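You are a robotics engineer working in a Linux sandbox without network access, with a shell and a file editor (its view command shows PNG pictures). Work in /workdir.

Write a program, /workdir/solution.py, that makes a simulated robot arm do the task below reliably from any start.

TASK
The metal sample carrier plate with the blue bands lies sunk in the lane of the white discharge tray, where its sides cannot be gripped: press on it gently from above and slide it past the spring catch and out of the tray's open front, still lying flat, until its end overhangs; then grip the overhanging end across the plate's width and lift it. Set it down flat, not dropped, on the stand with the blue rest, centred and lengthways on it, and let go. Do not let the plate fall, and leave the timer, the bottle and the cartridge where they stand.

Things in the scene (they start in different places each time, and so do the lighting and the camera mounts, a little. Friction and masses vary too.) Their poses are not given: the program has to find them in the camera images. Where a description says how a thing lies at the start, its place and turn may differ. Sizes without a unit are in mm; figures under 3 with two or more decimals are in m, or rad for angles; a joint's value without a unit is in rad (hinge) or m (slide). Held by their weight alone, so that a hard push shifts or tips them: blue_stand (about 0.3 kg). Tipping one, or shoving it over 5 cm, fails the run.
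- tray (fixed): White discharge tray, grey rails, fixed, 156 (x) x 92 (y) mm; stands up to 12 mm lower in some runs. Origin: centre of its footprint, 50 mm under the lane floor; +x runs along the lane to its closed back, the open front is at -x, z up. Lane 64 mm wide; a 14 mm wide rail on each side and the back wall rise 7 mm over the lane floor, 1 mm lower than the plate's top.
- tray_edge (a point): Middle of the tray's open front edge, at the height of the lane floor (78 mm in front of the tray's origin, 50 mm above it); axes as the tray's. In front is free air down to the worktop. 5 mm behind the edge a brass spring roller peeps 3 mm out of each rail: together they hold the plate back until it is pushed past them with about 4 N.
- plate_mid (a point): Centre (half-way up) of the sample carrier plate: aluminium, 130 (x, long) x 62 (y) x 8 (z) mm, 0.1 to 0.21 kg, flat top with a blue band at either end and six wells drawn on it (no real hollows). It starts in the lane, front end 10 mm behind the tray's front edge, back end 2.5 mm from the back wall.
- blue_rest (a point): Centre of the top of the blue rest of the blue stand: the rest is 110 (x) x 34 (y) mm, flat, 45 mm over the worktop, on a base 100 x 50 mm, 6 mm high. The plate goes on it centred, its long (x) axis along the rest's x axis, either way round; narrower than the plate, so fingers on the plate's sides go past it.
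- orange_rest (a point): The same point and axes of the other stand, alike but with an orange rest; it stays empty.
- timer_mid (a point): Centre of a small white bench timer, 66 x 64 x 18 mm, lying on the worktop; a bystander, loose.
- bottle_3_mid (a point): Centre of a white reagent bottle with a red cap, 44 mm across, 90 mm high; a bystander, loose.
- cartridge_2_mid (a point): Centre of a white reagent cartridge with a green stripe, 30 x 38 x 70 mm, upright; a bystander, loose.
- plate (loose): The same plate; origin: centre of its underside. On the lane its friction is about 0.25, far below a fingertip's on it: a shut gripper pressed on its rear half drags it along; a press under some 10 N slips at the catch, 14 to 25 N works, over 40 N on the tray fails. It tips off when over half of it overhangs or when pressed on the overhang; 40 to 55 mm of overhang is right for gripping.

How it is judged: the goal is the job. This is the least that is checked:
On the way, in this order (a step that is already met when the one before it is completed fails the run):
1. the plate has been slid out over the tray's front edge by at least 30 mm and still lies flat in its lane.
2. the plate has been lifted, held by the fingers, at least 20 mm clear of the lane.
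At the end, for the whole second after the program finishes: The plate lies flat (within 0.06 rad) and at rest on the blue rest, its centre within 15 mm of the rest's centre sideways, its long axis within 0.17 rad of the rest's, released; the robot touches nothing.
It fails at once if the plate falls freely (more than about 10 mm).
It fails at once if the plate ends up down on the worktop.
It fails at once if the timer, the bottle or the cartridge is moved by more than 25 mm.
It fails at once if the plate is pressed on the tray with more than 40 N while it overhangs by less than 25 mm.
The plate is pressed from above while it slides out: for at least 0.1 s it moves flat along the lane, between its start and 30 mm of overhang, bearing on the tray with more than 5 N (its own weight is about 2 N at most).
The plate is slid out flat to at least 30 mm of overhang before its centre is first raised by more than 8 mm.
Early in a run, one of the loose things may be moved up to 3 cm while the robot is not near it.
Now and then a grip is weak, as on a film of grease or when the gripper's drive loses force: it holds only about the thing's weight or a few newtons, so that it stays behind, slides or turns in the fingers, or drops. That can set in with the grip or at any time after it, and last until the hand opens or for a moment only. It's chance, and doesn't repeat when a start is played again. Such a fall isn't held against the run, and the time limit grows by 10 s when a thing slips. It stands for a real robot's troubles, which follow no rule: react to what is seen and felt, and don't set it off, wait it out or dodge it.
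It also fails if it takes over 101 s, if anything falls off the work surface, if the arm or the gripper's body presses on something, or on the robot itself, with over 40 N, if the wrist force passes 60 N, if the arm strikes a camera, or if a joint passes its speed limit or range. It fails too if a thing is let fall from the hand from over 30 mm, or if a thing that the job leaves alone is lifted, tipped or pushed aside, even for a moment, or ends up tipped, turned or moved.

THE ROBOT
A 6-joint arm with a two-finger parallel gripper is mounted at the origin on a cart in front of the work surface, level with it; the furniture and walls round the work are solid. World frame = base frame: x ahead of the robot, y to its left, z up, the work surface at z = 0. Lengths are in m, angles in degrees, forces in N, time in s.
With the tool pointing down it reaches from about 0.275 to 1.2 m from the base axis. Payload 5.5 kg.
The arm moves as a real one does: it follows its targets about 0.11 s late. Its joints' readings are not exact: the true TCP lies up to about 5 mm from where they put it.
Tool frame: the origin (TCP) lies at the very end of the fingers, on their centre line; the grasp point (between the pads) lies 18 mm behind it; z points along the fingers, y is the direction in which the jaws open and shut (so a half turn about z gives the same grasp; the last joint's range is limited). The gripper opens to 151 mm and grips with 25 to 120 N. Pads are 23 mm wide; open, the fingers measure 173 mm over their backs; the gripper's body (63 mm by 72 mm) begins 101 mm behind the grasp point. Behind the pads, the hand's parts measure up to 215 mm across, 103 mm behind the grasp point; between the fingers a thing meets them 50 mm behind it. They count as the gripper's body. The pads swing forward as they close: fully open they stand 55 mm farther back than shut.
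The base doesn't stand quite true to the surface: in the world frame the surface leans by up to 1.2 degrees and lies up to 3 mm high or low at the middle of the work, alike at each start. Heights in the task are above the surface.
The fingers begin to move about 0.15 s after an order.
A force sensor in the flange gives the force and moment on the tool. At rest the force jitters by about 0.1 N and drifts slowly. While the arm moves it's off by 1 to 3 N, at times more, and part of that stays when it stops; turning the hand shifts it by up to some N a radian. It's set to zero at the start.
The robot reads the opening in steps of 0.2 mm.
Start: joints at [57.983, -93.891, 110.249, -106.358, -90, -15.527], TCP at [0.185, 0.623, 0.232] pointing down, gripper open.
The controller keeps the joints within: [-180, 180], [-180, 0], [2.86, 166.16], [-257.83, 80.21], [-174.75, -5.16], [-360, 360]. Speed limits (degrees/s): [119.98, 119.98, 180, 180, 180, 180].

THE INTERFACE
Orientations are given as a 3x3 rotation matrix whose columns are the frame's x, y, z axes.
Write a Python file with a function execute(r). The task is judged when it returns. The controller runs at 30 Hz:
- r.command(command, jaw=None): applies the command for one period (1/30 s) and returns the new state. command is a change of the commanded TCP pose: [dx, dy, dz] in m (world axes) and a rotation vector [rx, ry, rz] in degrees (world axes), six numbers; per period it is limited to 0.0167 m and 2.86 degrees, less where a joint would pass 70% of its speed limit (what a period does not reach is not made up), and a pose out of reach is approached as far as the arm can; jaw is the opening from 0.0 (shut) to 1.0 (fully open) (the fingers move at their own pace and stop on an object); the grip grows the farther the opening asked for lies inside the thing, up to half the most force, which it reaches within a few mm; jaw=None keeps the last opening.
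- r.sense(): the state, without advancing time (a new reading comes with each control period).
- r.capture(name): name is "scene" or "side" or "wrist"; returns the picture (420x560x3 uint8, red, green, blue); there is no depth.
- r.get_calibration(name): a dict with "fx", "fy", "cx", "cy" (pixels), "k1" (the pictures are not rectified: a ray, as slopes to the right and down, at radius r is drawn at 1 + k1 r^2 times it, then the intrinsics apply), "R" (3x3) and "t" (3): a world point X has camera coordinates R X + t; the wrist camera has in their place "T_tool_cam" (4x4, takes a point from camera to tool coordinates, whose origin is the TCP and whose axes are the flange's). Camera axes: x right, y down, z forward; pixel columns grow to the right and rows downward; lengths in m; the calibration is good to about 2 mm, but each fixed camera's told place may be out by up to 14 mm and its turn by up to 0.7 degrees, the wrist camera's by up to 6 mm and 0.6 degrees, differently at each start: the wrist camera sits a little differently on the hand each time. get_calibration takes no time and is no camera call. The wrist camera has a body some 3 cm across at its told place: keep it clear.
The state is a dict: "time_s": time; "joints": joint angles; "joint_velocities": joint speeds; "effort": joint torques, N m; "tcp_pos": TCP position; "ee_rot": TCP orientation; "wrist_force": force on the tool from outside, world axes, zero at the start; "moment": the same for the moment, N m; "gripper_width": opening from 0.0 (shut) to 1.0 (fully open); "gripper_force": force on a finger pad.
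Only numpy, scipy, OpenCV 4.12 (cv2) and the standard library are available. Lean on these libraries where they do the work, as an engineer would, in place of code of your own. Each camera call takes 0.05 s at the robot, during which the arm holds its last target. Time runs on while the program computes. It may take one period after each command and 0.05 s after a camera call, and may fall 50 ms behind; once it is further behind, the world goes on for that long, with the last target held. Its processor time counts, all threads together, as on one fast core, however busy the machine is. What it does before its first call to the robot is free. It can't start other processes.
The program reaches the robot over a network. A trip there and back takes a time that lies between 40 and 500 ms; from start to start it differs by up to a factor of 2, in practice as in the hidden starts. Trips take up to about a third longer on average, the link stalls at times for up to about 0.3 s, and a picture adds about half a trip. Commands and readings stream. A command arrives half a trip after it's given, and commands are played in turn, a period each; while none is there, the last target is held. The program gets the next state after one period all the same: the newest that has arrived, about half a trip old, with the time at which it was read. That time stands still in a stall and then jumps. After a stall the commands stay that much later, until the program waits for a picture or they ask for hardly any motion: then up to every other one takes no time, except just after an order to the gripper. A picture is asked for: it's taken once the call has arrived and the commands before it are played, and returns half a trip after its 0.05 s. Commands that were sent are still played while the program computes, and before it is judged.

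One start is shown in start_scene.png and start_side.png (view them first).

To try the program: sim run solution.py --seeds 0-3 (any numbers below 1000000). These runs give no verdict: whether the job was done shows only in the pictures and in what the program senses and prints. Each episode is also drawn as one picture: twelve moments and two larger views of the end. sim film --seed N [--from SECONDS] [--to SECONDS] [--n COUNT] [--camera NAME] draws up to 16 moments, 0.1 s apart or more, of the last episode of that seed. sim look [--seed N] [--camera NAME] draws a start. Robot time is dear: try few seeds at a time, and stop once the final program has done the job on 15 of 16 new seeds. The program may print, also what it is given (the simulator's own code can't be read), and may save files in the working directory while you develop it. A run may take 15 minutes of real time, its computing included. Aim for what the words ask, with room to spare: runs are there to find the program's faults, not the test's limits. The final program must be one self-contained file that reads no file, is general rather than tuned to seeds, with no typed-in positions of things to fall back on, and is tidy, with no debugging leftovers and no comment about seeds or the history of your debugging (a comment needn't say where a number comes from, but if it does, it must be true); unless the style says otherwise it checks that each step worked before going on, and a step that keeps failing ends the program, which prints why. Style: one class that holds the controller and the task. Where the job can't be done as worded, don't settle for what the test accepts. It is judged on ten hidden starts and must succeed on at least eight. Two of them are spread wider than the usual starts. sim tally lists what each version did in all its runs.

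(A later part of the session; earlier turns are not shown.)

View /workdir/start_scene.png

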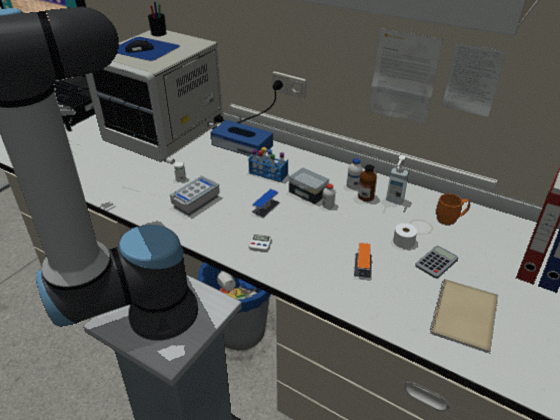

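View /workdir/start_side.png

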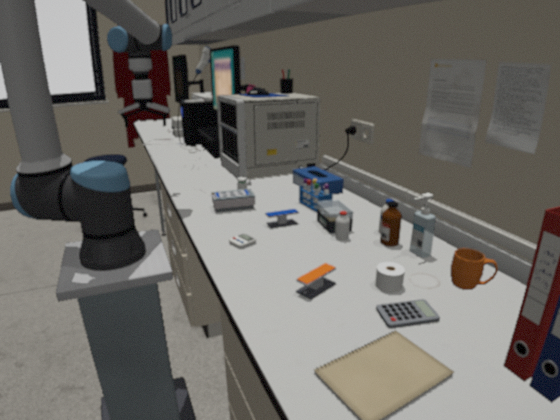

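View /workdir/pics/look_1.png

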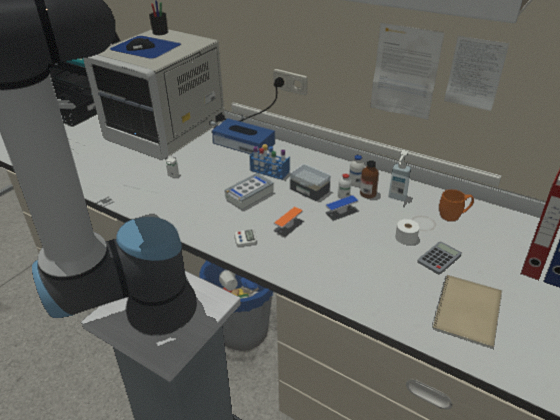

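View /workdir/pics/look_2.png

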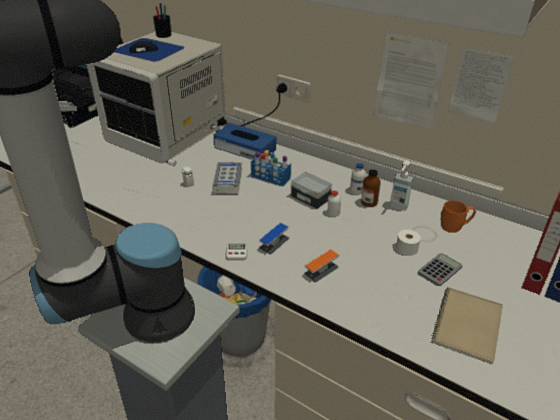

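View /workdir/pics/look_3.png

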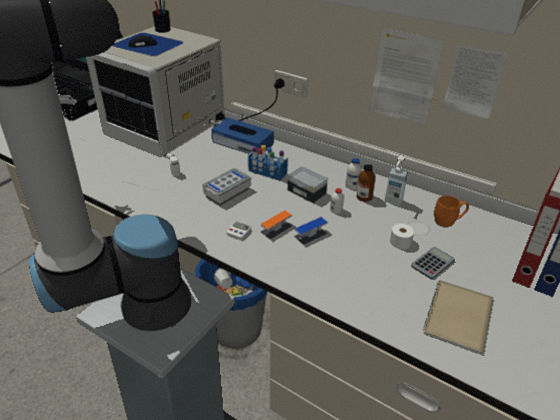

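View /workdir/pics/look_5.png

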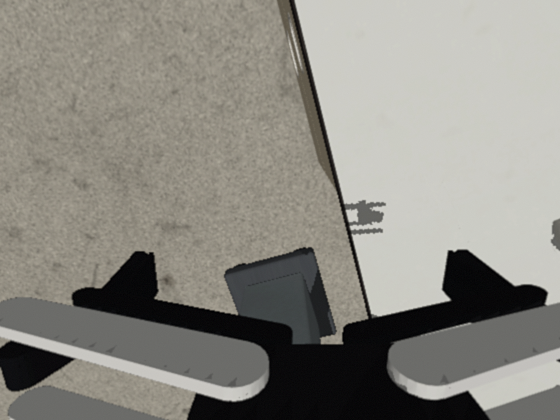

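```bash
cd /workdir; mkdir -p dev; cat > dev/probe0.py <<'E'
import numpy as np, cv2, pickle
np.set_printoptions(precision=4, suppress=True)
def execute(r):
    print(r.sense())
    for n in ("scene","side","wrist"):
        print(n, r.get_calibration(n))
    for n in ("scene","side","wrist"):
        im=r.capture(n); print(r.sense()["time_s"])
        cv2.imwrite(f"/workdir/dev/p0_{n}.png", im[...,::-1])
    pickle.dump({n:r.get_calibration(n) for n in ("scene","side","wrist")},open("/workdir/dev/p0.pkl","wb"))
    for i in range(60):
        s=r.command([0,0,0.002 if i<30 else 0,0,0,0],0.0)
        print(i,round(s["time_s"],3),np.array(s["tcp_pos"]),s["gripper_width"],np.array(s["wrist_force"]),s["gripper_force"])
    im=r.capture("wrist");cv2.imwrite(f"/workdir/dev/p0_shut.png", im[...,::-1])
E
time sim run dev/probe0.py --seeds 0
```

```text
seed 0: ran (6.07 s)
  peaks (forces smoothed over 0.04 s; joint_speed as a share of its limit): {'wrist_N': 0.88, 'joint_speed': 0.04}
  printed:
    {'time_s': 0.0, 'joints': array([  57.9831,  -93.8907,  110.2489, -106.3581,  -90.0001,  -15.5277]), 'joint_velocities': array([ 0.0969, -0.0512, -0.1789, -0.0864, -0.1529, -0.0111]), 'effort': array([  0.6471, -40.6756, -47.1062,  -4.5158,   0.0491,   0.0061]), 'tcp_pos': array([0.1845, 0.6233, 0.232 ]), 'ee_rot': array([[ 0.2838,  0.9589,  0.    ],
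           [ 0.9589, -0.2838, -0.    ],
           [-0.    ,  0.    , -1.    ]]), 'wrist_force': array([0., 0., 0.]), 'moment': array([-0.0001, -0.0009,  0.0005]), 'gripper_force': 0.0, 'gripper_width': 0.9994827586206897}
    scene {'fx': 513.9069882357089, 'fy': 513.9069882357089, 'cx': 271.9575465808084, 'cy': 195.98675255453958, 'k1': 0.0609282567980863, 'R': array([[ 0.5411, -0.8406, -0.0235],
           [-0.4964, -0.2967, -0.8158],
           [ 0.6788,  0.4531, -0.5778]]), 't': array([-0.304 ,  0.3128,  1.4422])}
    side {'fx': 392.9081290309213, 'fy': 392.9081290309213, 'cx': 283.0226121888906, 'cy': 211.20049209681287, 'k1': -0.11538353612244609, 'R': array([[ 0.9132, -0.4071, -0.0153],
           [-0.1519, -0.3054, -0.94  ],
           [ 0.378 ,  0.8608, -0.3408]]), 't': array([-0.5052,  0.1336,  1.1376])}
    wrist {'fx': 352.4392344233004, 'fy': 352.4392344233004, 'cx': 275.4087611801666, 'cy': 212.44020740979786, 'k1': 0.005160992627625297, 'T_tool_cam': array([[ 0.0007, -0.9515, -0.3076,  0.0813],
           [ 1.    ,  0.0007,  0.    , -0.0111],
           [ 0.0002, -0.3076,  0.9515, -0.2225],
           [ 0.    ,  0.    ,  0.    ,  1.    ]])}
    0.5
    1.2333
    1.8833
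    0 1.892 [0.1845 0.6233 0.232 ] 0.9994827586206897 [0.1431 0.031  0.054 ] 0.0
    1 1.925 [0.1845 0.6233 0.232 ] 0.9994827586206897 [ 0.2629  0.0478 -0.0878] 0.0
    2 1.958 [0.1845 0.6233 0.232 ] 0.9994827586206897 [ 0.0559 -0.0876 -0.0273] 0.0
    3 1.992 [0.1845 0.6233 0.232 ] 0.9994827586206897 [ 0.0638  0.1298 -0.0041] 0.0
    4 2.025 [0.1845 0.6233 0.232 ] 0.9994827586206897 [-0.0449  0.1245 -0.0113] 0.0
    5 2.05 [0.1845 0.6233 0.232 ] 0.9994827586206897 [ 0.0204 -0.1698 -0.1617] 0.0
    6 2.058 [0.1845 0.6233 0.232 ] 0.9994827586206897 [0.0814 0.0862 0.0102] 0.0
    7 2.092 [0.1845 0.6233 0.232 ] 0.9994827586206897 [ 0.1364 -0.119  -0.158 ] 0.0
    8 2.125 [0.1845 0.6233 0.232 ] 0.9994827586206897 [-0.022  -0.0539 -0.1197] 0.0
    9 2.158 [0.1845 0.6233 0.232 ] 0.9994827586206897 [-0.0292  0.1334 -0.0155] 0.0
    10 2.192 [0.1845 0.6233 0.232 ] 0.9994827586206897 [-0.0746 -0.0702 -0.1844] 0.0
    11 2.325 [0.1845 0.6233 0.232 ] 0.9994827586206897 [ 0.0686 -0.1176 -0.1171] 0.0
    12 2.358 [0.1845 0.6233 0.232 ] 0.9994827586206897 [ 0.0647  0.3117 -0.1567] 0.0
    13 2.392 [0.1845 0.6232 0.2322] 0.9994827586206897 [-0.018  -0.0724 -1.4661] 0.0
    14 2.408 [0.1844 0.6231 0.2325] 0.9994827586206897 [ 0.1862  0.0695 -1.4857] 0.0
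    15 2.442 [0.1844 0.6231 0.2336] 0.9994827586206897 [-0.1148  0.4751 -1.3557] 0.0
    16 2.475 [0.1844 0.6231 0.2351] 0.9994827586206897 [-0.3325  0.1853 -0.964 ] 0.0
    17 2.508 [0.1844 0.6232 0.2369] 0.981896551724138 [-0.5249 -0.317  -1.0255] 0.0
    18 2.542 [0.1845 0.6232 0.2389] 0.958448275862069 [-0.8987  0.0177 -0.3175] 0.0
    19 2.583 [0.1845 0.6232 0.2414] 0.9276724137931034 [ 0.0125  0.2042 -0.2993] 0.0
    20 2.617 [0.1845 0.6233 0.2434] 0.8983620689655174 [-0.0455  0.0758 -0.5243] 0.0
    21 2.65 [0.1845 0.6233 0.2454] 0.8675862068965519 [ 0.254   0.0819 -0.4282] 0.0
    22 2.683 [0.1845 0.6233 0.2474] 0.8324137931034483 [-0.2382  0.0685 -0.8117] 0.0
    23 2.717 [0.1845 0.6233 0.2494] 0.7972413793103449 [ 0.0317  0.9504 -1.0465] 0.0
    24 2.733 [0.1845 0.6233 0.2504] 0.7781896551724138 [ 0.1865  0.391  -1.1487] 0.0
    25 2.742 [0.1845 0.6233 0.2509] 0.7679310344827587 [ 0.0452  0.5833 -1.1001] 0.0
    26 2.775 [0.1845 0.6233 0.2529] 0.726896551724138 [ 0.2424  0.4121 -1.1421] 0.0
    27 2.808 [0.1845 0.6233 0.2549] 0.684396551724138 [ 0.0236  0.0298 -0.5923] 0.0
    28 2.842 [0.1845 0.6233 0.2569] 0.6404310344827586 [-0.1071 -0.0761 -0.421 ] 0.0
    29 2.875 [0.1845 0.6233 0.2589] 0.5935344827586208 [ 0.1409 -0.1545 -0.6798] 0.0
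    30 2.908 [0.1845 0.6233 0.2609] 0.5525000000000001 [ 0.3162 -0.2885 -0.7765] 0.0
    31 2.917 [0.1845 0.6233 0.2614] 0.5437068965517242 [ 0.5362  0.31   -0.8031] 0.0
    32 2.95 [0.1845 0.6233 0.2634] 0.5070689655172415 [ 0.268   0.2872 -0.1869] 0.0
    33 2.983 [0.1845 0.6233 0.2654] 0.47189655172413797 [-0.0843 -0.1587 -0.424 ] 0.0
    34 3.017 [0.1845 0.6233 0.2674] 0.43672413793103454 [-0.4595 -0.8279 -0.0472] 0.0
    35 3.05 [0.1845 0.6233 0.2694] 0.4015517241379311 [ 0.1867 -0.2671 -0.1963] 0.0
    36 3.125 [0.1845 0.6233 0.2739] 0.32094827586206903 [-0.0034  0.1391 -0.8577] 0.0
    37 3.158 [0.1845 0.6233 0.2759] 0.28577586206896555 [-0.3321 -0.0187 -0.9763] 0.0
    38 3.192 [0.1845 0.6233 0.2779] 0.25060344827586206 [-0.1171 -0.333  -0.2809] 0.0
    39 3.225 [0.1845 0.6233 0.2799] 0.21543103448275866 [-0.09   -0.5266 -0.0573] 0.0
    40 3.25 [0.1845 0.6233 0.2814] 0.18905172413793103 [ 0.0472 -0.1056 -0.0837] 0.0
    41 3.25 [0.1845 0.6233 0.2814] 0.18905172413793103 [ 0.0472 -0.1056 -0.0837] 0.0
    42 3.275 [0.1845 0.6233 0.2829] 0.16267241379310346 [-0.0135  0.2101 -0.0817] 0.0
    43 3.308 [0.1845 0.6233 0.2849] 0.1275 [ 0.2992 -0.3668 -0.814 ] 0.0
    44 3.342 [0.1845 0.6233 0.2869] 0.09232758620689656 [-0.0843 -0.3436 -0.6426] 0.0
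    45 3.375 [0.1845 0.6233 0.2888] 0.0556896551724138 [-0.4493 -0.3891  0.0058] 0.0
    46 3.408 [0.1846 0.6234 0.2904] 0.020517241379310346 [-0.7209 -0.0243  0.8526] 0.0
    47 3.525 [0.1846 0.6234 0.292 ] 0.0 [-0.1693  0.3758 -0.3324] 0.0
    48 3.558 [0.1846 0.6234 0.2921] 0.0 [-0.3864  0.2127 -0.2736] 0.0
    49 3.592 [0.1845 0.6233 0.292 ] 0.0 [-0.4426  0.4485 -0.3559] 0.0
    50 3.592 [0.1845 0.6233 0.292 ] 0.0 [-0.4426  0.4485 -0.3559] 0.0
    51 3.592 [0.1845 0.6233 0.292 ] 0.0 [-0.4426  0.4485 -0.3559] 0.0
    52 3.608 [0.1845 0.6233 0.292 ] 0.0 [-0.4999  0.3699 -0.4779] 0.0
    53 3.642 [0.1845 0.6233 0.292 ] 0.0 [-0.3503  0.189  -0.4588] 0.0
    54 3.675 [0.1845 0.6233 0.292 ] 0.0 [-0.3498  0.4641 -0.4746] 0.0
    55 3.708 [0.1845 0.6233 0.292 ] 0.0 [-0.3847  0.2615 -0.5362] 0.0
    56 3.742 [0.1845 0.6233 0.292 ] -0.0 [-0.4629  0.217  -0.3336] 0.0
    57 3.775 [0.1845 0.6233 0.292 ] 0.0 [-0.3866  0.3369 -0.4149] 0.0
    58 3.808 [0.1845 0.6233 0.292 ] 0.0 [-0.473   0.2765 -0.6228] 0.0
    59 3.842 [0.1845 0.6233 0.292 ] 0.0 [-0.4475  0.1966 -0.4776] 0.0
seed 0 drawn, picture: /workdir/pics/film_1_0.png
1 run

real	0m12.352s
user	0m0.030s
sys	0m0.017s
```

View /workdir/dev/p0_shut.png

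View /workdir/pics/film_1_0.png

```bash
cd /workdir; cat > dev/bp.py <<'E'
import pickle,numpy as np,cv2
c=pickle.load(open('dev/p0.pkl','rb'))['scene']
def bp(u,v,z):
    d=np.array([(u-c['cx'])/c['fx'],(v-c['cy'])/c['fy'],1]);R=c['R'];o=-R.T@c['t'];d=R.T@d
    return o+d*(z-o[2])/d[2]
print(-c['R'].T@c['t'])
for n,u,v,z in [('tray',250,186,.05),('tray1',227,175,.05),('trayS',195,190,.05),('blue',342,204,.045),('orange',289,217,.045),('orS',364,255,.045),('timer',245,236,.01),('cart',172,167,.035),('bottle',345,186,.045),('rack',270,170,.02),('box',310,186,.02),('pcFL',100,137,0),('pcFR',160,159,0),('pcBR',220,125,0),('pctop',150,87,.3),('tissue',243,140,.02),('brown',370,195,0),('soap',400,197,0),('tape',408,238,0),('mug',452,215,0),('folder',535,275,0),('wall',350,150,0)]:
    print(n,bp(u,v,z).round(3))
E
python3 dev/bp.py
```

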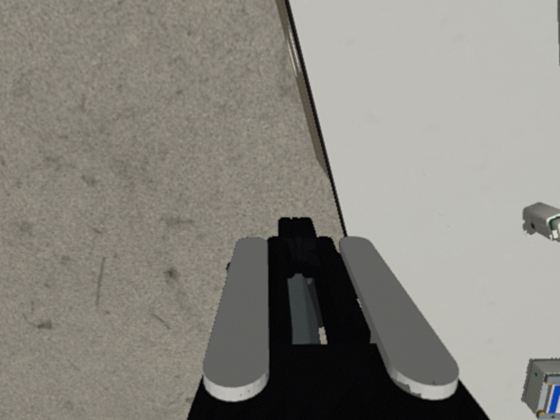

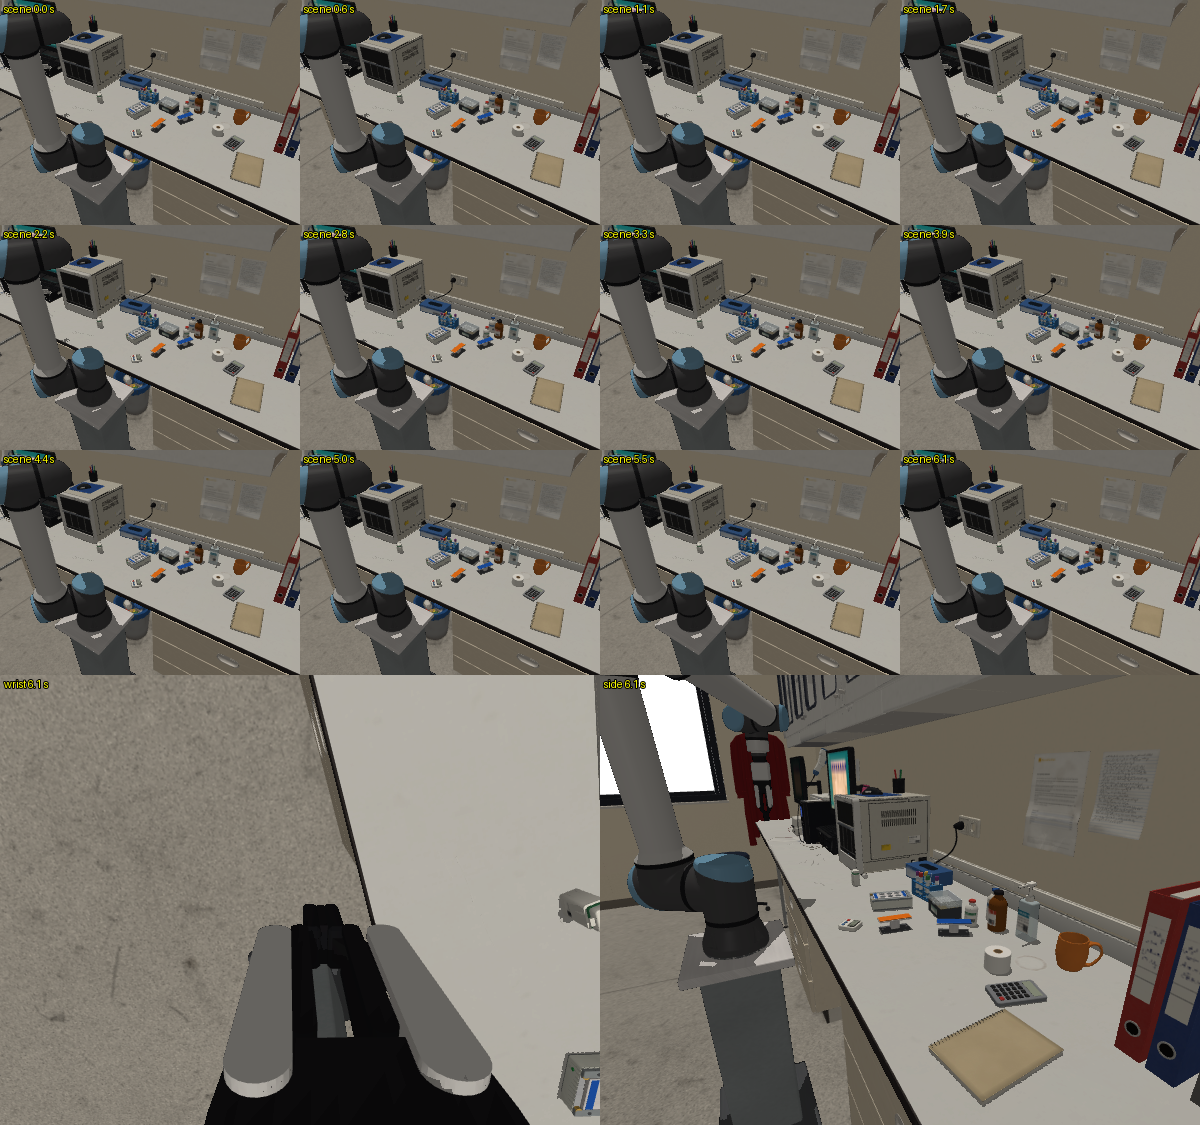

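```text
[-0.65924402 -0.81618895  1.08136193]
tray [0.564 0.093 0.05 ]
tray1 [0.58  0.208 0.05 ]
trayS [0.443 0.247 0.05 ]
blue [ 0.641 -0.233  0.045]
orange [ 0.486 -0.117  0.045]
orS [ 0.443 -0.404  0.045]
timer [ 0.365 -0.023  0.01 ]
cart [0.535 0.441 0.035]
bottle [ 0.744 -0.194  0.045]
rack [0.729 0.116 0.02 ]
box [ 0.712 -0.069  0.02 ]
pcFL [0.6   0.928 0.   ]
pcFR [0.596 0.567 0.   ]
pcBR [0.959 0.537 0.   ]
pctop [0.624 0.584 0.3  ]
tissue [0.87  0.343 0.02 ]
brown [ 0.799 -0.27   0.   ]
soap [ 0.842 -0.367  0.   ]
tape [ 0.639 -0.473  0.   ]
mug [ 0.832 -0.557  0.   ]
folder [ 0.67  -0.851  0.   ]
wall [ 1.054 -0.067  0.   ]
```

```bash
cd /workdir; python3 - <<'E'
import cv2,numpy as np
a=cv2.imread('dev/p0_scene.png');b=cv2.imread('dev/p0_side.png')
o=np.vstack([cv2.resize(x[:200],None,fx=2.5,fy=2.5,interpolation=cv2.INTER_CUBIC) for x in (a,b)])
cv2.imwrite('dev/v.png',np.clip(o*1.5,0,255).astype('uint8'))
E
```

View /workdir/dev/v.png

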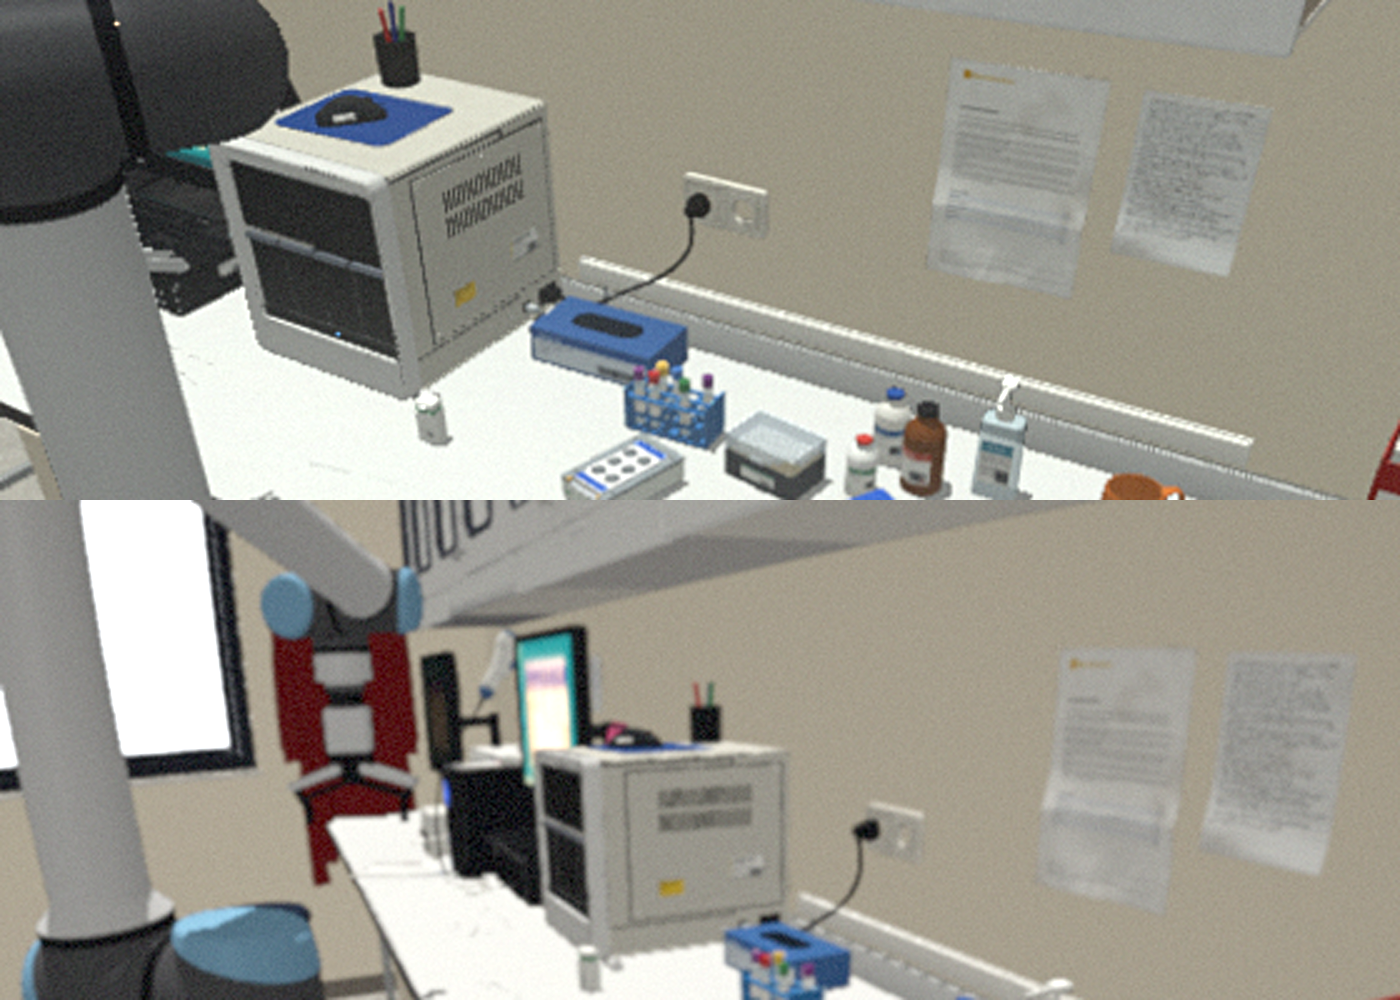

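```bash
cd /workdir; python3 - <<'E'
import pickle,numpy as np
C=pickle.load(open('dev/p0.pkl','rb'))
def ray(n,u,v):
    c=C[n];d=np.array([(u-c['cx'])/c['fx'],(v-c['cy'])/c['fy']]);e=d.copy()
    for _ in range(20): e=d/(1+c['k1']*e@e)
    return -c['R'].T@c['t'],c['R'].T@np.r_[e,1]
def plane(n,a,b):
    o,d=ray(n,*a);o,e=ray(n,*b);N=np.cross(d,e);N/=np.linalg.norm(N);return N,N@o
print(ray('side',0,0)[0])
A=plane('scene',(350,1),(516,21))
for B in (plane('side',(170,47),(305,0)),plane('side',(200,48),(435,0))):
  for y in(-.5,0,.5):
    print(y,np.linalg.solve([A[0],B[0],[0,1,0]],[A[1],B[1],y]))
o,d=ray('scene',516,21)
for x in(.7,.75,.8):print(o+d*(x-o[0])/d[0])
E
```

```text
[ 0.05162686 -1.14408226  0.5054725 ]
-0.5 [ 0.63575015 -0.5         0.70690374]
0 [0.62245707 0.         0.70791633]
0.5 [0.60916399 0.5        0.70892892]
-0.5 [ 0.77457912 -0.5         0.66695091]
0 [0.75862349 0.         0.66872974]
0.5 [0.74266786 0.5        0.67050857]
[ 0.7        -0.61685115  0.68907102]
[ 0.75       -0.60951848  0.67464054]
[ 0.8        -0.60218581  0.66021006]
```

```bash
cd /workdir; cat > dev/probe1.py <<'E'
import numpy as np, cv2, pickle, time
from scipy.spatial.transform import Rotation as Rot
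np.set_printoptions(precision=4, suppress=True)
def down(yaw,tilt=0):
    return Rot.from_euler('z',yaw,degrees=True).as_matrix()@Rot.from_euler('y',-tilt,degrees=True).as_matrix()@np.diag([1.,-1,-1])
def execute(r):
    s=r.sense(); P=[s['tcp_pos'].copy(),s['ee_rot'].copy()]
    out=[]
    def move(p,R):
        d=np.array(p)-P[0]; w=Rot.from_matrix(R@P[1].T).as_rotvec(degrees=True)
        n=int(30*max(1.5*np.linalg.norm(d)/.35,1.5*np.linalg.norm(w)/65,.5))
        u=np.linspace(0,1,n+1);u=u*u*(3-2*u)
        for k in np.diff(u): r.command(np.r_[d*k,w*k])
        for _ in range(8): r.command(np.zeros(6))
        P[:]=[np.array(p),R]
    def snap(n='wrist'):
        im=r.capture(n);s=r.sense();out.append((n,im,s,r.get_calibration(n)))
        print(s['time_s'],s['tcp_pos']-P[0],s['joints'],s['wrist_force'])
    snap('scene')
    move([.45,.22,.30],down(0,10));snap()
    move([.45,-.22,.30],down(0,10));snap()
    pickle.dump(out,open(f"/workdir/dev/s_{int(time.time()*1000)%10**8}.pkl","wb"))
E
sim run dev/probe1.py --seeds 0-3; ls dev
```

```text
seed 0: ran (7.9 s)
  peaks (forces smoothed over 0.04 s; joint_speed as a share of its limit): {'wrist_N': 1.28, 'joint_speed': 0.45}
  printed:
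    0.5 [-0.  0.  0.] [  57.9835  -93.8907  110.2485 -106.3585  -90.0001  -15.5269] [-0.0054 -0.0689  0.0134]
    3.5667 [ 0. -0.  0.] [   6.7141 -117.512   122.7051 -105.1269  -91.1641    6.6133] [ 7.0446 -7.7254  1.4911]
    6.3333 [-0.  0. -0.] [ -53.3479 -117.7121  121.9866 -100.2834  -81.9918  -52.9257] [ 7.2566 -7.3126  1.2149]
seed 1: ran (7.32 s)
  peaks (forces smoothed over 0.04 s; joint_speed as a share of its limit): {'wrist_N': 1.86, 'joint_speed': 0.45}
  printed:
    0.35 [-0. -0. -0.] [  57.9834  -93.8905  110.2487 -106.3582  -89.9999  -15.5272] [-0.0445  0.1186  0.1553]
    3.1333 [ 0. -0. -0.] [   6.712  -117.5115  122.7055 -105.1265  -91.1635    6.6116] [-8.2873  0.3303 -0.3687]
    5.875 [-0. -0. -0.] [ -53.3481 -117.7114  121.9866 -100.2835  -81.9924  -52.9261] [-8.0254  0.2429 -0.7758]
seed 2: ran (7.94 s)
  peaks (forces smoothed over 0.04 s; joint_speed as a share of its limit): {'wrist_N': 4.75, 'joint_speed': 0.45}
  printed:
    0.475 [0. 0. 0.] [  57.9834  -93.8907  110.2484 -106.3582  -90.0001  -15.5272] [0.0781 0.0745 0.0787]
    3.5583 [ 0. -0.  0.] [   6.7133 -117.5116  122.7051 -105.1266  -91.1639    6.6123] [-2.4319 -1.4297 -0.0936]
    6.3667 [ 0. -0. -0.] [ -53.3484 -117.7111  121.9862 -100.2834  -81.9916  -52.9255] [-2.2442 -1.0466  0.0223]
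seed 3: ran (7.46 s)
  peaks (forces smoothed over 0.04 s; joint_speed as a share of its limit): {'wrist_N': 1.73, 'joint_speed': 0.45}
  printed:
    0.3917 [ 0. -0. -0.] [  57.9831  -93.8903  110.2487 -106.3585  -90.      -15.5271] [-0.0294 -0.0161  0.0721]
    3.2917 [ 0. -0. -0.] [   6.7129 -117.5113  122.7059 -105.1262  -91.1638    6.6123] [ 0.2815 -2.1402 -0.2568]
    6.0 [ 0. -0. -0.] [ -53.3478 -117.7113  121.9865 -100.2843  -81.9921  -52.9256] [ 0.311  -2.0027  0.0324]
seed 0 drawn, picture: /workdir/pics/film_5_0.png
seed 1 drawn, picture: /workdir/pics/film_5_1.png
seed 2 drawn, picture: /workdir/pics/film_5_2.png
seed 3 drawn, picture: /workdir/pics/film_5_3.png
4 run
bp.py
p0.pkl
p0_scene.png
p0_shut.png
p0_side.png
p0_wrist.png
probe0.py
probe1.py
s_21593550.pkl
s_21593916.pkl
s_21593976.pkl
s_21594791.pkl
v.png
```

```bash
cd /workdir; python3 - <<'E'
import pickle,glob,numpy as np,cv2
rows=[]
for f in sorted(glob.glob('dev/s_*.pkl')):
    d=pickle.load(open(f,'rb'));rows.append(np.hstack([x[1] for x in d[1:]]));print(f,d[1][3])
cv2.imwrite('dev/v.png',np.vstack(rows)[...,::-1])
E
```

View /workdir/dev/v.png

```text
dev/s_21593550.pkl {'fx': 352.4392344233004, 'fy': 352.4392344233004, 'cx': 275.4087611801666, 'cy': 212.44020740979786, 'k1': 0.005160992627625297, 'T_tool_cam': array([[ 6.94705889e-04, -9.51504346e-01, -3.07634519e-01,
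         8.12567482e-02],
       [ 9.99999741e-01,  7.18135913e-04,  3.70448267e-05,
        -1.11495949e-02],
       [ 1.85675082e-04, -3.07634465e-01,  9.51504599e-01,
        -2.22513062e-01],
       [ 0.00000000e+00,  0.00000000e+00,  0.00000000e+00,
         1.00000000e+00]])}
dev/s_21593916.pkl {'fx': 352.4392344233004, 'fy': 352.4392344233004, 'cx': 275.4087611801666, 'cy': 212.44020740979786, 'k1': 0.005160992627625297, 'T_tool_cam': array([[ 6.94705889e-04, -9.51504346e-01, -3.07634519e-01,
         8.12576312e-02],
       [ 9.99999741e-01,  7.18135913e-04,  3.70448267e-05,
        -1.11495545e-02],
       [ 1.85675082e-04, -3.07634465e-01,  9.51504599e-01,
        -2.22511607e-01],
       [ 0.00000000e+00,  0.00000000e+00,  0.00000000e+00,
         1.00000000e+00]])}
dev/s_21593976.pkl {'fx': 352.4392344233004, 'fy': 352.4392344233004, 'cx': 275.4087611801666, 'cy': 212.44020740979786, 'k1': 0.005160992627625297, 'T_tool_cam': array([[ 6.94705889e-04, -9.51504346e-01, -3.07634519e-01,
         8.12571367e-02],
       [ 9.99999741e-01,  7.18135913e-04,  3.70448267e-05,
        -1.11542266e-02],
       [ 1.85675082e-04, -3.07634465e-01,  9.51504599e-01,
        -2.22511599e-01],
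       [ 0.00000000e+00,  0.00000000e+00,  0.00000000e+00,
         1.00000000e+00]])}
dev/s_21594791.pkl {'fx': 352.4392344233004, 'fy': 352.4392344233004, 'cx': 275.4087611801666, 'cy': 212.44020740979786, 'k1': 0.005160992627625297, 'T_tool_cam': array([[ 6.94705889e-04, -9.51504346e-01, -3.07634519e-01,
         8.12560273e-02],
       [ 9.99999741e-01,  7.18135913e-04,  3.70448267e-05,
        -1.11513847e-02],
       [ 1.85675082e-04, -3.07634465e-01,  9.51504599e-01,
        -2.22513938e-01],
       [ 0.00000000e+00,  0.00000000e+00,  0.00000000e+00,
         1.00000000e+00]])}
```

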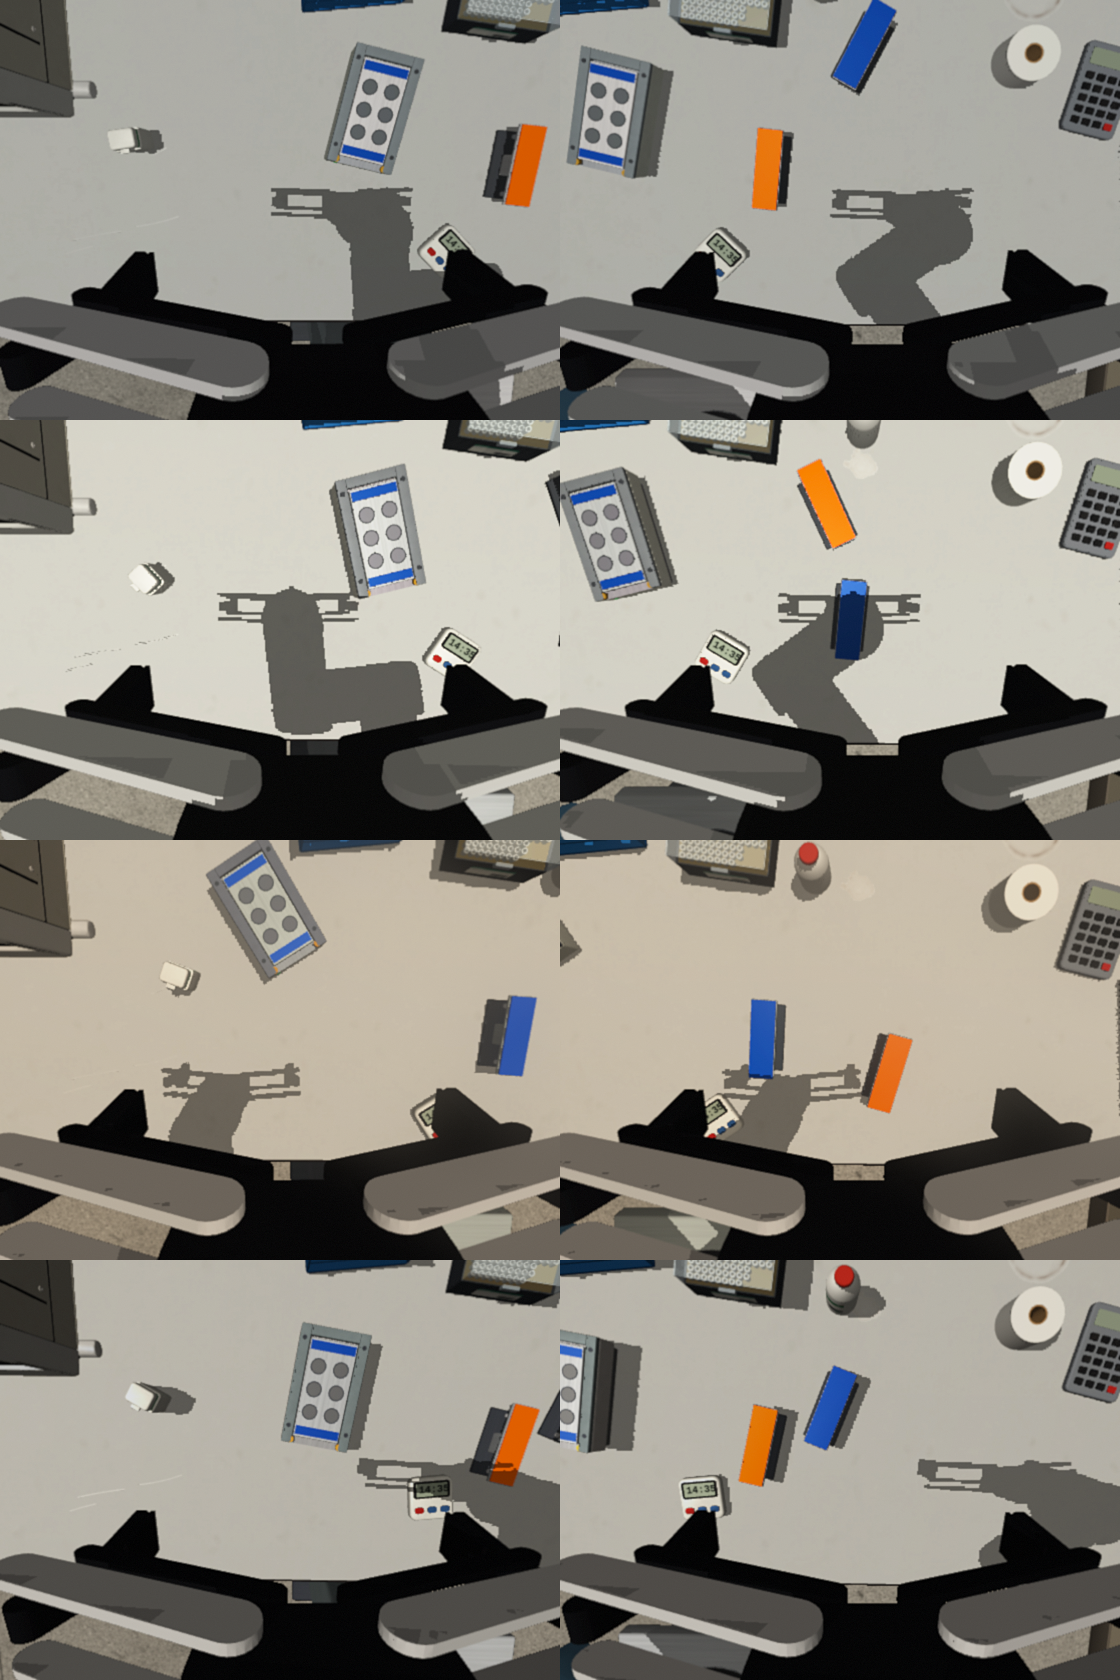

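```bash
cd /workdir; cat > dev/rect.py <<'E'
import pickle,glob,numpy as np,cv2
from scipy import ndimage
np.set_printoptions(precision=4, suppress=True)
def pose(s,c):
    T=c['T_tool_cam'];return s['ee_rot']@T[:3,:3], s['tcp_pos']+s['ee_rot']@T[:3,3]
def bp(px,z,s,c):
    R,o=pose(s,c);K=np.array([[c['fx'],0,c['cx']],[0,c['fy'],c['cy']],[0,0,1]])
    u=cv2.undistortPoints(np.float64(px).reshape(-1,1,2),K,np.array([c['k1'],0,0,0])).reshape(-1,2)
    d=np.c_[u,np.ones(len(u))]@R.T;return o+d*((z-o[2])/d[:,2:])
def proj(X,s,c):
    R,o=pose(s,c);Y=(X-o)@R;u=Y[...,:2]/Y[...,2:];u=u*(1+c['k1']*(u*u).sum(-1,keepdims=True));return u*[c['fx'],c['fy']]+[c['cx'],c['cy']]
if __name__=='__main__':
  ims=[]
  for f in sorted(glob.glob('dev/s_*.pkl')):
    d=pickle.load(open(f,'rb'))
    for n,im,s,c in d[1:]:
        a=im.astype(float);b=(a[...,2]-a[...,0])/(a[...,2]+a[...,0]+10)
        m=(b>.25)&(a[...,2]>a[...,1]*1.15)
        cs,_=cv2.findContours(m.astype('uint8'),cv2.RETR_EXTERNAL,cv2.CHAIN_APPROX_NONE)
        B=[]
        for k in cs:
            if cv2.contourArea(k)<50:continue
            X=bp(k,.052,s,c);rr=cv2.minAreaRect(np.float32(X[:,:2]*1000));print(f[-8:],np.round(rr[0]),np.round(rr[1],1),round(rr[2],1),im[int(k[:,0,1].mean()),int(k[:,0,0].mean())])
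            if 45<max(rr[1])<62 and min(rr[1])<18:B.append(np.array(rr[0])/1000)
        if len(B)==2 and s['tcp_pos'][1]>0:
            B.sort(key=lambda p:p[0]);ax=B[1]-B[0];print(' sep',np.linalg.norm(ax));ax/=np.linalg.norm(ax);ce=(B[0]+B[1])/2
            gx,gy=np.meshgrid(np.arange(-100,100,.25)/1000,np.arange(-60,60,.25)/1000)
            X=np.dstack([ce[0]+gx*ax[0]-gy*ax[1],ce[1]+gx*ax[1]+gy*ax[0],0*gx+.052]);p=proj(X,s,c).astype('float32')
            ims.append(cv2.remap(im,p[...,0],p[...,1],cv2.INTER_CUBIC))
  while len(ims)<4: ims.append(ims[0]*0)
  cv2.imwrite('dev/v.png',np.vstack([np.hstack(ims[:2]),np.hstack(ims[2:4])])[...,::-1])
E
python3 dev/rect.py
```

View /workdir/dev/v.png

```text
3550.pkl [505. 113.] [58.1 10.9] 76.3 [ 15  66 160]
3550.pkl [613.  87.] [58.  11.2] 76.3 [ 15  65 159]
3550.pkl [690. 133.] [ 13.  128.2] 0.0 [13 38 64]
 sep 0.11129370298666379
3550.pkl [142. 190.] [29.1 63.3] 56.4 [33 52 64]
3550.pkl [500. 108.] [58.1 10.9] 76.5 [ 13  64 160]
3550.pkl [608.  82.] [58.4 10.5] 76.4 [ 11  64 158]
3550.pkl [ 645. -245.] [ 34.7 108.6] 61.5 [ 19  69 164]
3550.pkl [688.  86.] [ 16.5 112.7] 0.3 [14 40 64]
3916.pkl [500.  77.] [11.1 60.4] 14.0 [ 36  98 196]
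3916.pkl [610. 103.] [11.6 59.7] 13.6 [ 32  93 191]
3916.pkl [692. 136.] [  9.5 123.1] 0.0 [ 31  90 141]
 sep 0.11378054051813967
3916.pkl [ 441. -229.] [ 34.1 108. ] 85.0 [11 35 74]
3916.pkl [496.  80.] [11.7 59.5] 14.1 [ 18  76 174]
3916.pkl [606. 107.] [11.8 59.6] 13.8 [ 17  74 171]
3916.pkl [690.  85.] [ 13.  112.6] 0.3 [21 57 94]
3976.pkl [447. -98.] [ 33.  107.3] 85.4 [ 49  86 170]
3976.pkl [565. 212.] [10.8 57.8] 32.0 [ 62 103 184]
3976.pkl [660. 271.] [10.6 58. ] 32.0 [ 55  95 177]
3976.pkl [695. 136.] [  8.9 120.7] 4.6 [43 61 80]
 sep 0.11147972470867089
3976.pkl [ 442. -108.] [ 33.1 107.2] 86.1 [ 32  85 177]
3976.pkl [688.  87.] [ 16.5 109.2] 0.3 [20 48 72]
4791.pkl [479. 176.] [59.  11.5] 79.6 [ 23  70 166]
4791.pkl [590. 155.] [59.2 11.5] 79.8 [ 23  69 166]
4791.pkl [690. 128.] [ 14.2 129.4] 0.0 [13 41 68]
 sep 0.11298049826843866
4791.pkl [141. 181.] [36.4 60.3] 84.1 [24 37 45]
4791.pkl [475. 154.] [20.7 10.6] 80.5 [ 52 103 198]
4791.pkl [ 512. -201.] [ 34.3 107.8] 67.8 [ 32  81 179]
4791.pkl [585. 139.] [28.  10.8] 79.7 [ 50 101 196]
4791.pkl [688.  82.] [ 16.5 119.3] 0.3 [13 41 68]
```

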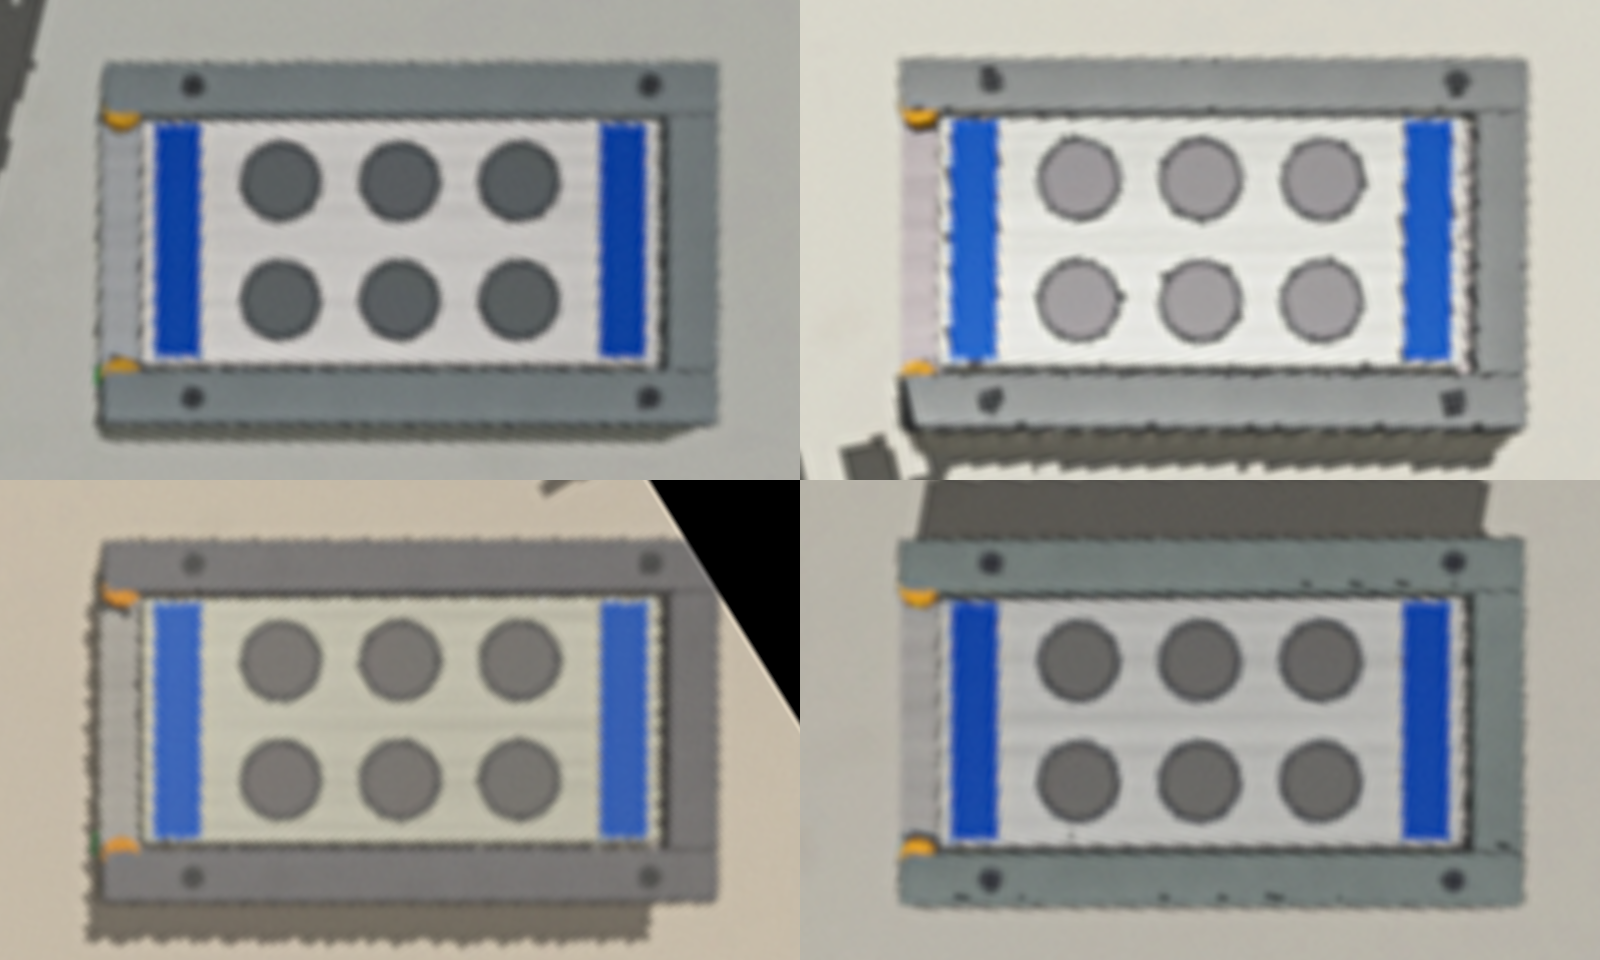

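```bash
cd /workdir; cat > dev/probe2.py <<'E'
import numpy as np, cv2, pickle, time
from scipy.spatial.transform import Rotation as Rot
np.set_printoptions(precision=4, suppress=True)
def down(yaw,tilt=0):
    return Rot.from_euler('z',yaw,degrees=True).as_matrix()@Rot.from_euler('y',-tilt,degrees=True).as_matrix()@np.diag([1.,-1,-1])
def pose(s,c):
    T=c['T_tool_cam'];return s['ee_rot']@T[:3,:3], s['tcp_pos']+s['ee_rot']@T[:3,3]
def bp(px,z,s,c):
    R,o=pose(s,c);K=np.array([[c['fx'],0,c['cx']],[0,c['fy'],c['cy']],[0,0,1]])
    u=cv2.undistortPoints(np.float64(px).reshape(-1,1,2),K,np.array([c['k1'],0,0,0])).reshape(-1,2)
    d=np.c_[u,np.ones(len(u))]@R.T;return o+d*((z-o[2])/d[:,2:])
def plate(n,im,s,c):
    z=.052
    a=im.astype(float);b=(a[...,2]-a[...,0])/(a[...,2]+a[...,0]+10)
    m=(b>.25)&(a[...,2]>a[...,1]*1.15)
    cs,_=cv2.findContours(m.astype('uint8'),cv2.RETR_EXTERNAL,cv2.CHAIN_APPROX_NONE)
    for it in range(2):
        B=[]
        for k in cs:
            if cv2.contourArea(k)<50:continue
            X=bp(k,z,s,c);rr=cv2.minAreaRect(np.float32(X[:,:2]*1000))
            if 50<max(rr[1])<66 and min(rr[1])<18:B.append(np.array(rr[0])/1000)
        B.sort(key=lambda p:p[0]);ax=B[1]-B[0];L=np.linalg.norm(ax);o=pose(s,c)[1]
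        ce=np.r_[(B[0]+B[1])/2,z];z=o[2]-(o[2]-z)*.112/L
    print('plate',ce,np.degrees(np.arctan2(ax[1],ax[0])))
    return ce,np.r_[ax/L,0],np.degrees(np.arctan2(ax[1],ax[0]))
def execute(r):
    s=r.sense(); P=[s['tcp_pos'].copy(),s['ee_rot'].copy()]
    out=[];log=[]
    def step(d,jaw=None,tag=''):
        s=r.command(np.r_[d,0,0,0],jaw);P[0]=P[0]+d;log.append((tag,P[0].copy(),s));return s
    def move(p,R,jaw=None,v=.35):
        d=np.array(p)-P[0]; w=Rot.from_matrix(R@P[1].T).as_rotvec(degrees=True)
        n=int(30*max(1.5*np.linalg.norm(d)/v,1.5*np.linalg.norm(w)/65,.7))
        u=np.linspace(0,1,n+1);u=u*u*(3-2*u)
        for k in np.diff(u): r.command(np.r_[d*k,w*k],jaw)
        for _ in range(8): r.command(np.zeros(6))
        P[:]=[np.array(p),R]
    def wait(n,tag='',jaw=None):
        return np.mean([step(np.zeros(3),jaw,tag)['wrist_force'] for _ in range(n)][-6:],0)
    def snap(n='wrist'):
        im=r.capture(n);s=r.sense();out.append((n,im,s,r.get_calibration(n)));return out[-1]
    Z=np.array([0,0,1.])
    try:
        move([.45,.22,.30],down(0,16));c,ax,yaw=plate(*snap())
        move(c-.062*ax+.09*Z,down(yaw),0);wait(10);c,ax,yaw=plate(*snap())
        move(c+.03*ax+.008*Z,down(yaw));f0=wait(25)
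        for i in range(400):
            s=step(-Z*.002/30,tag='down')
            if s['wrist_force'][2]-f0[2]>3:break
        f=wait(25,'w')-f0;print(P[0],f)
        for i in range(20):
            if f[2]>16:break
            step(-Z*.0002,tag='st');f=wait(22,'w')-f0;print(P[0],r.sense()['tcp_pos'],f)
        for i in range(180):
            s=step(-ax*.06/180+Z*np.clip((f[2]-18)*1e-6,-1e-4,1e-4),tag='slide');f=s['wrist_force']-f0
            if i%10==0:print(i,P[0][2].round(5),s['tcp_pos'],f,f@ax)
            if f[2]>34:break
        wait(10)
        move(P[0]+Z*.02,P[1]);c0=c
        move(c-.12*ax+.09*Z,down(yaw),.55);wait(10);c,ax2,yaw2=plate(*snap());print('slid',(c-c0)@ax)
    finally:
        pickle.dump((out,log),open(f"/workdir/dev/t_{int(time.time()*1000)%10**8}.pkl","wb"))
E
sim run dev/probe2.py --seeds 0-1; ls dev
```

```text
seed 0: ran (23.43 s)
  peaks (forces smoothed over 0.04 s; joint_speed as a share of its limit): {'wrist_N': 17.36, 'joint_speed': 0.33}
  printed:
    plate [0.5594 0.0995 0.0489] -13.650967453586505
    plate [0.559  0.0988 0.0484] -13.578436327808365
    [0.5882 0.0917 0.0463] [-4.989   0.6413 16.4828]
    0 0.04628 [0.589  0.0917 0.0472] [-4.9267  0.6711 16.549 ] -4.946566599914254
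    10 0.04626 [0.589  0.0917 0.0472] [-4.8866  0.6892 16.5363] -4.9118278924268735
    20 0.04621 [0.5884 0.0918 0.0472] [ 2.4838 -0.5237  7.8089] 2.5373413926803314
    30 0.04611 [0.5852 0.0925 0.0472] [ 3.4361 -0.8567  6.7048] 3.5411915555050566
    40 0.046 [0.5819 0.0933 0.0471] [ 2.8859 -0.9102  7.6138] 3.018914016453025
    50 0.0459 [0.5786 0.0941 0.0471] [ 3.7687 -0.9265  7.734 ] 3.88083635447177
    60 0.04579 [0.5755 0.0949 0.047 ] [ 4.0826 -1.421   7.6327] 4.302106205168306
    70 0.04569 [0.5723 0.0957 0.047 ] [ 4.2284 -0.991   8.2738] 4.3428771194847675
    80 0.0456 [0.5694 0.0964 0.0469] [ 4.5512 -1.3232  8.6938] 4.734649391294264
    90 0.04551 [0.566  0.0972 0.0469] [ 5.194  -1.572   8.8607] 5.417877336661894
    100 0.04542 [0.5635 0.0978 0.0468] [ 4.8568 -0.852   9.2806] 4.921052171978246
    110 0.04533 [0.5603 0.0986 0.0468] [ 4.9682 -1.3741  9.8552] 5.151955341957642
    120 0.04525 [0.557  0.0994 0.0467] [ 5.0575 -1.3482  9.8957] 5.232634289873867
    130 0.04517 [0.5535 0.1002 0.0466] [ 5.5267 -1.4597 10.5036] 5.714921233693899
    140 0.0451 [0.5505 0.101  0.0466] [ 5.0488 -1.4883 10.5016] 5.257137904878436
    150 0.04503 [0.5473 0.1017 0.0465] [ 4.8298 -1.2685 10.6892] 4.992662018983647
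    160 0.04496 [0.5438 0.1026 0.0465] [ 4.1122 -1.0413 12.4979] 4.241677072396563
    170 0.04491 [0.5406 0.1034 0.0464] [ 4.5248 -1.5311 12.6264] 4.757803069046537
    plate [0.5388 0.1034 0.0373] -13.50379198741801
    slid -0.02075509750872313
seed 1: ran (23.68 s)
  peaks (forces smoothed over 0.04 s; joint_speed as a share of its limit): {'wrist_N': 17.82, 'joint_speed': 0.39}
  printed:
    plate [0.6133 0.2414 0.0495] 31.784244421208122
    plate [0.6119 0.2385 0.0483] 31.931093513488104
    [0.6374 0.2544 0.0477] [-2.993  -0.9834 12.272 ]
    [0.6374 0.2544 0.0475] [0.6381 0.2545 0.0485] [-3.6599 -1.1366 14.7648]
    [0.6374 0.2544 0.0473] [0.6382 0.2545 0.0485] [-4.4173 -1.2535 17.2227]
    0 0.04735 [0.6382 0.2545 0.0485] [-4.3557 -1.398  17.1614] -4.436006094076404
    10 0.04734 [0.6382 0.2545 0.0485] [-4.4496 -1.2819 17.2553] -4.454308019614722
    20 0.04728 [0.6365 0.2533 0.0485] [3.3735 2.0452 8.8957] 3.9447726132794005
    30 0.04718 [0.6337 0.2516 0.0485] [3.9414 2.2582 8.7094] 4.539312254976381
    40 0.04709 [0.6314 0.2501 0.0484] [3.769  2.6827 8.8342] 4.617545111517248
    50 0.047 [0.6284 0.2482 0.0484] [4.4473 2.596  9.0915] 5.147370297510701
    60 0.04692 [0.6264 0.247  0.0483] [4.3111 2.0817 9.7327] 4.759767798222027
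    70 0.04684 [0.6228 0.2447 0.0483] [ 3.8543  2.0577 11.4258] 4.3594031073574175
    80 0.04677 [0.6201 0.2429 0.0482] [ 3.6336  2.4481 10.9709] 4.378622353253029
    90 0.0467 [0.6176 0.2413 0.0482] [ 3.3923  1.9616 11.6727] 3.9164741294863505
    100 0.04664 [0.6147 0.2395 0.0482] [ 3.7332  2.295  12.112 ] 4.382173220422404
    110 0.04659 [0.6123 0.238  0.0481] [ 3.6286  2.4408 12.4175] 4.370462002473376
    120 0.04653 [0.6089 0.2359 0.0481] [ 3.7718  2.4758 12.8077] 4.510545287408681
    130 0.04648 [0.6063 0.2343 0.0481] [ 3.8649  2.5074 12.6651] 4.6062758762880485
    140 0.04643 [0.6035 0.2325 0.048 ] [ 4.0321  2.7579 13.2632] 4.880665025516297
    150 0.04638 [0.6008 0.2308 0.048 ] [ 4.06    2.8569 13.5169] 4.9567219191481335
    160 0.04634 [0.598  0.2291 0.048 ] [ 4.315   2.4192 13.4791] 4.941584884735316
    170 0.04629 [0.595  0.2272 0.0479] [ 4.2362  2.3646 13.7263] 4.845877768831792
    plate [0.5725 0.2134 0.0473] 31.647865799669546
    slid -0.04672838063194951
seed 0 drawn, picture: /workdir/pics/film_7_0.png
seed 1 drawn, picture: /workdir/pics/film_7_1.png
2 run
bp.py
p0.pkl
p0_scene.png
p0_shut.png
p0_side.png
p0_wrist.png
probe0.py
probe1.py
probe2.py
rect.py
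s_21593550.pkl
s_21593916.pkl
s_21593976.pkl
s_21594791.pkl
t_21727880.pkl
t_21727918.pkl
v.png
```

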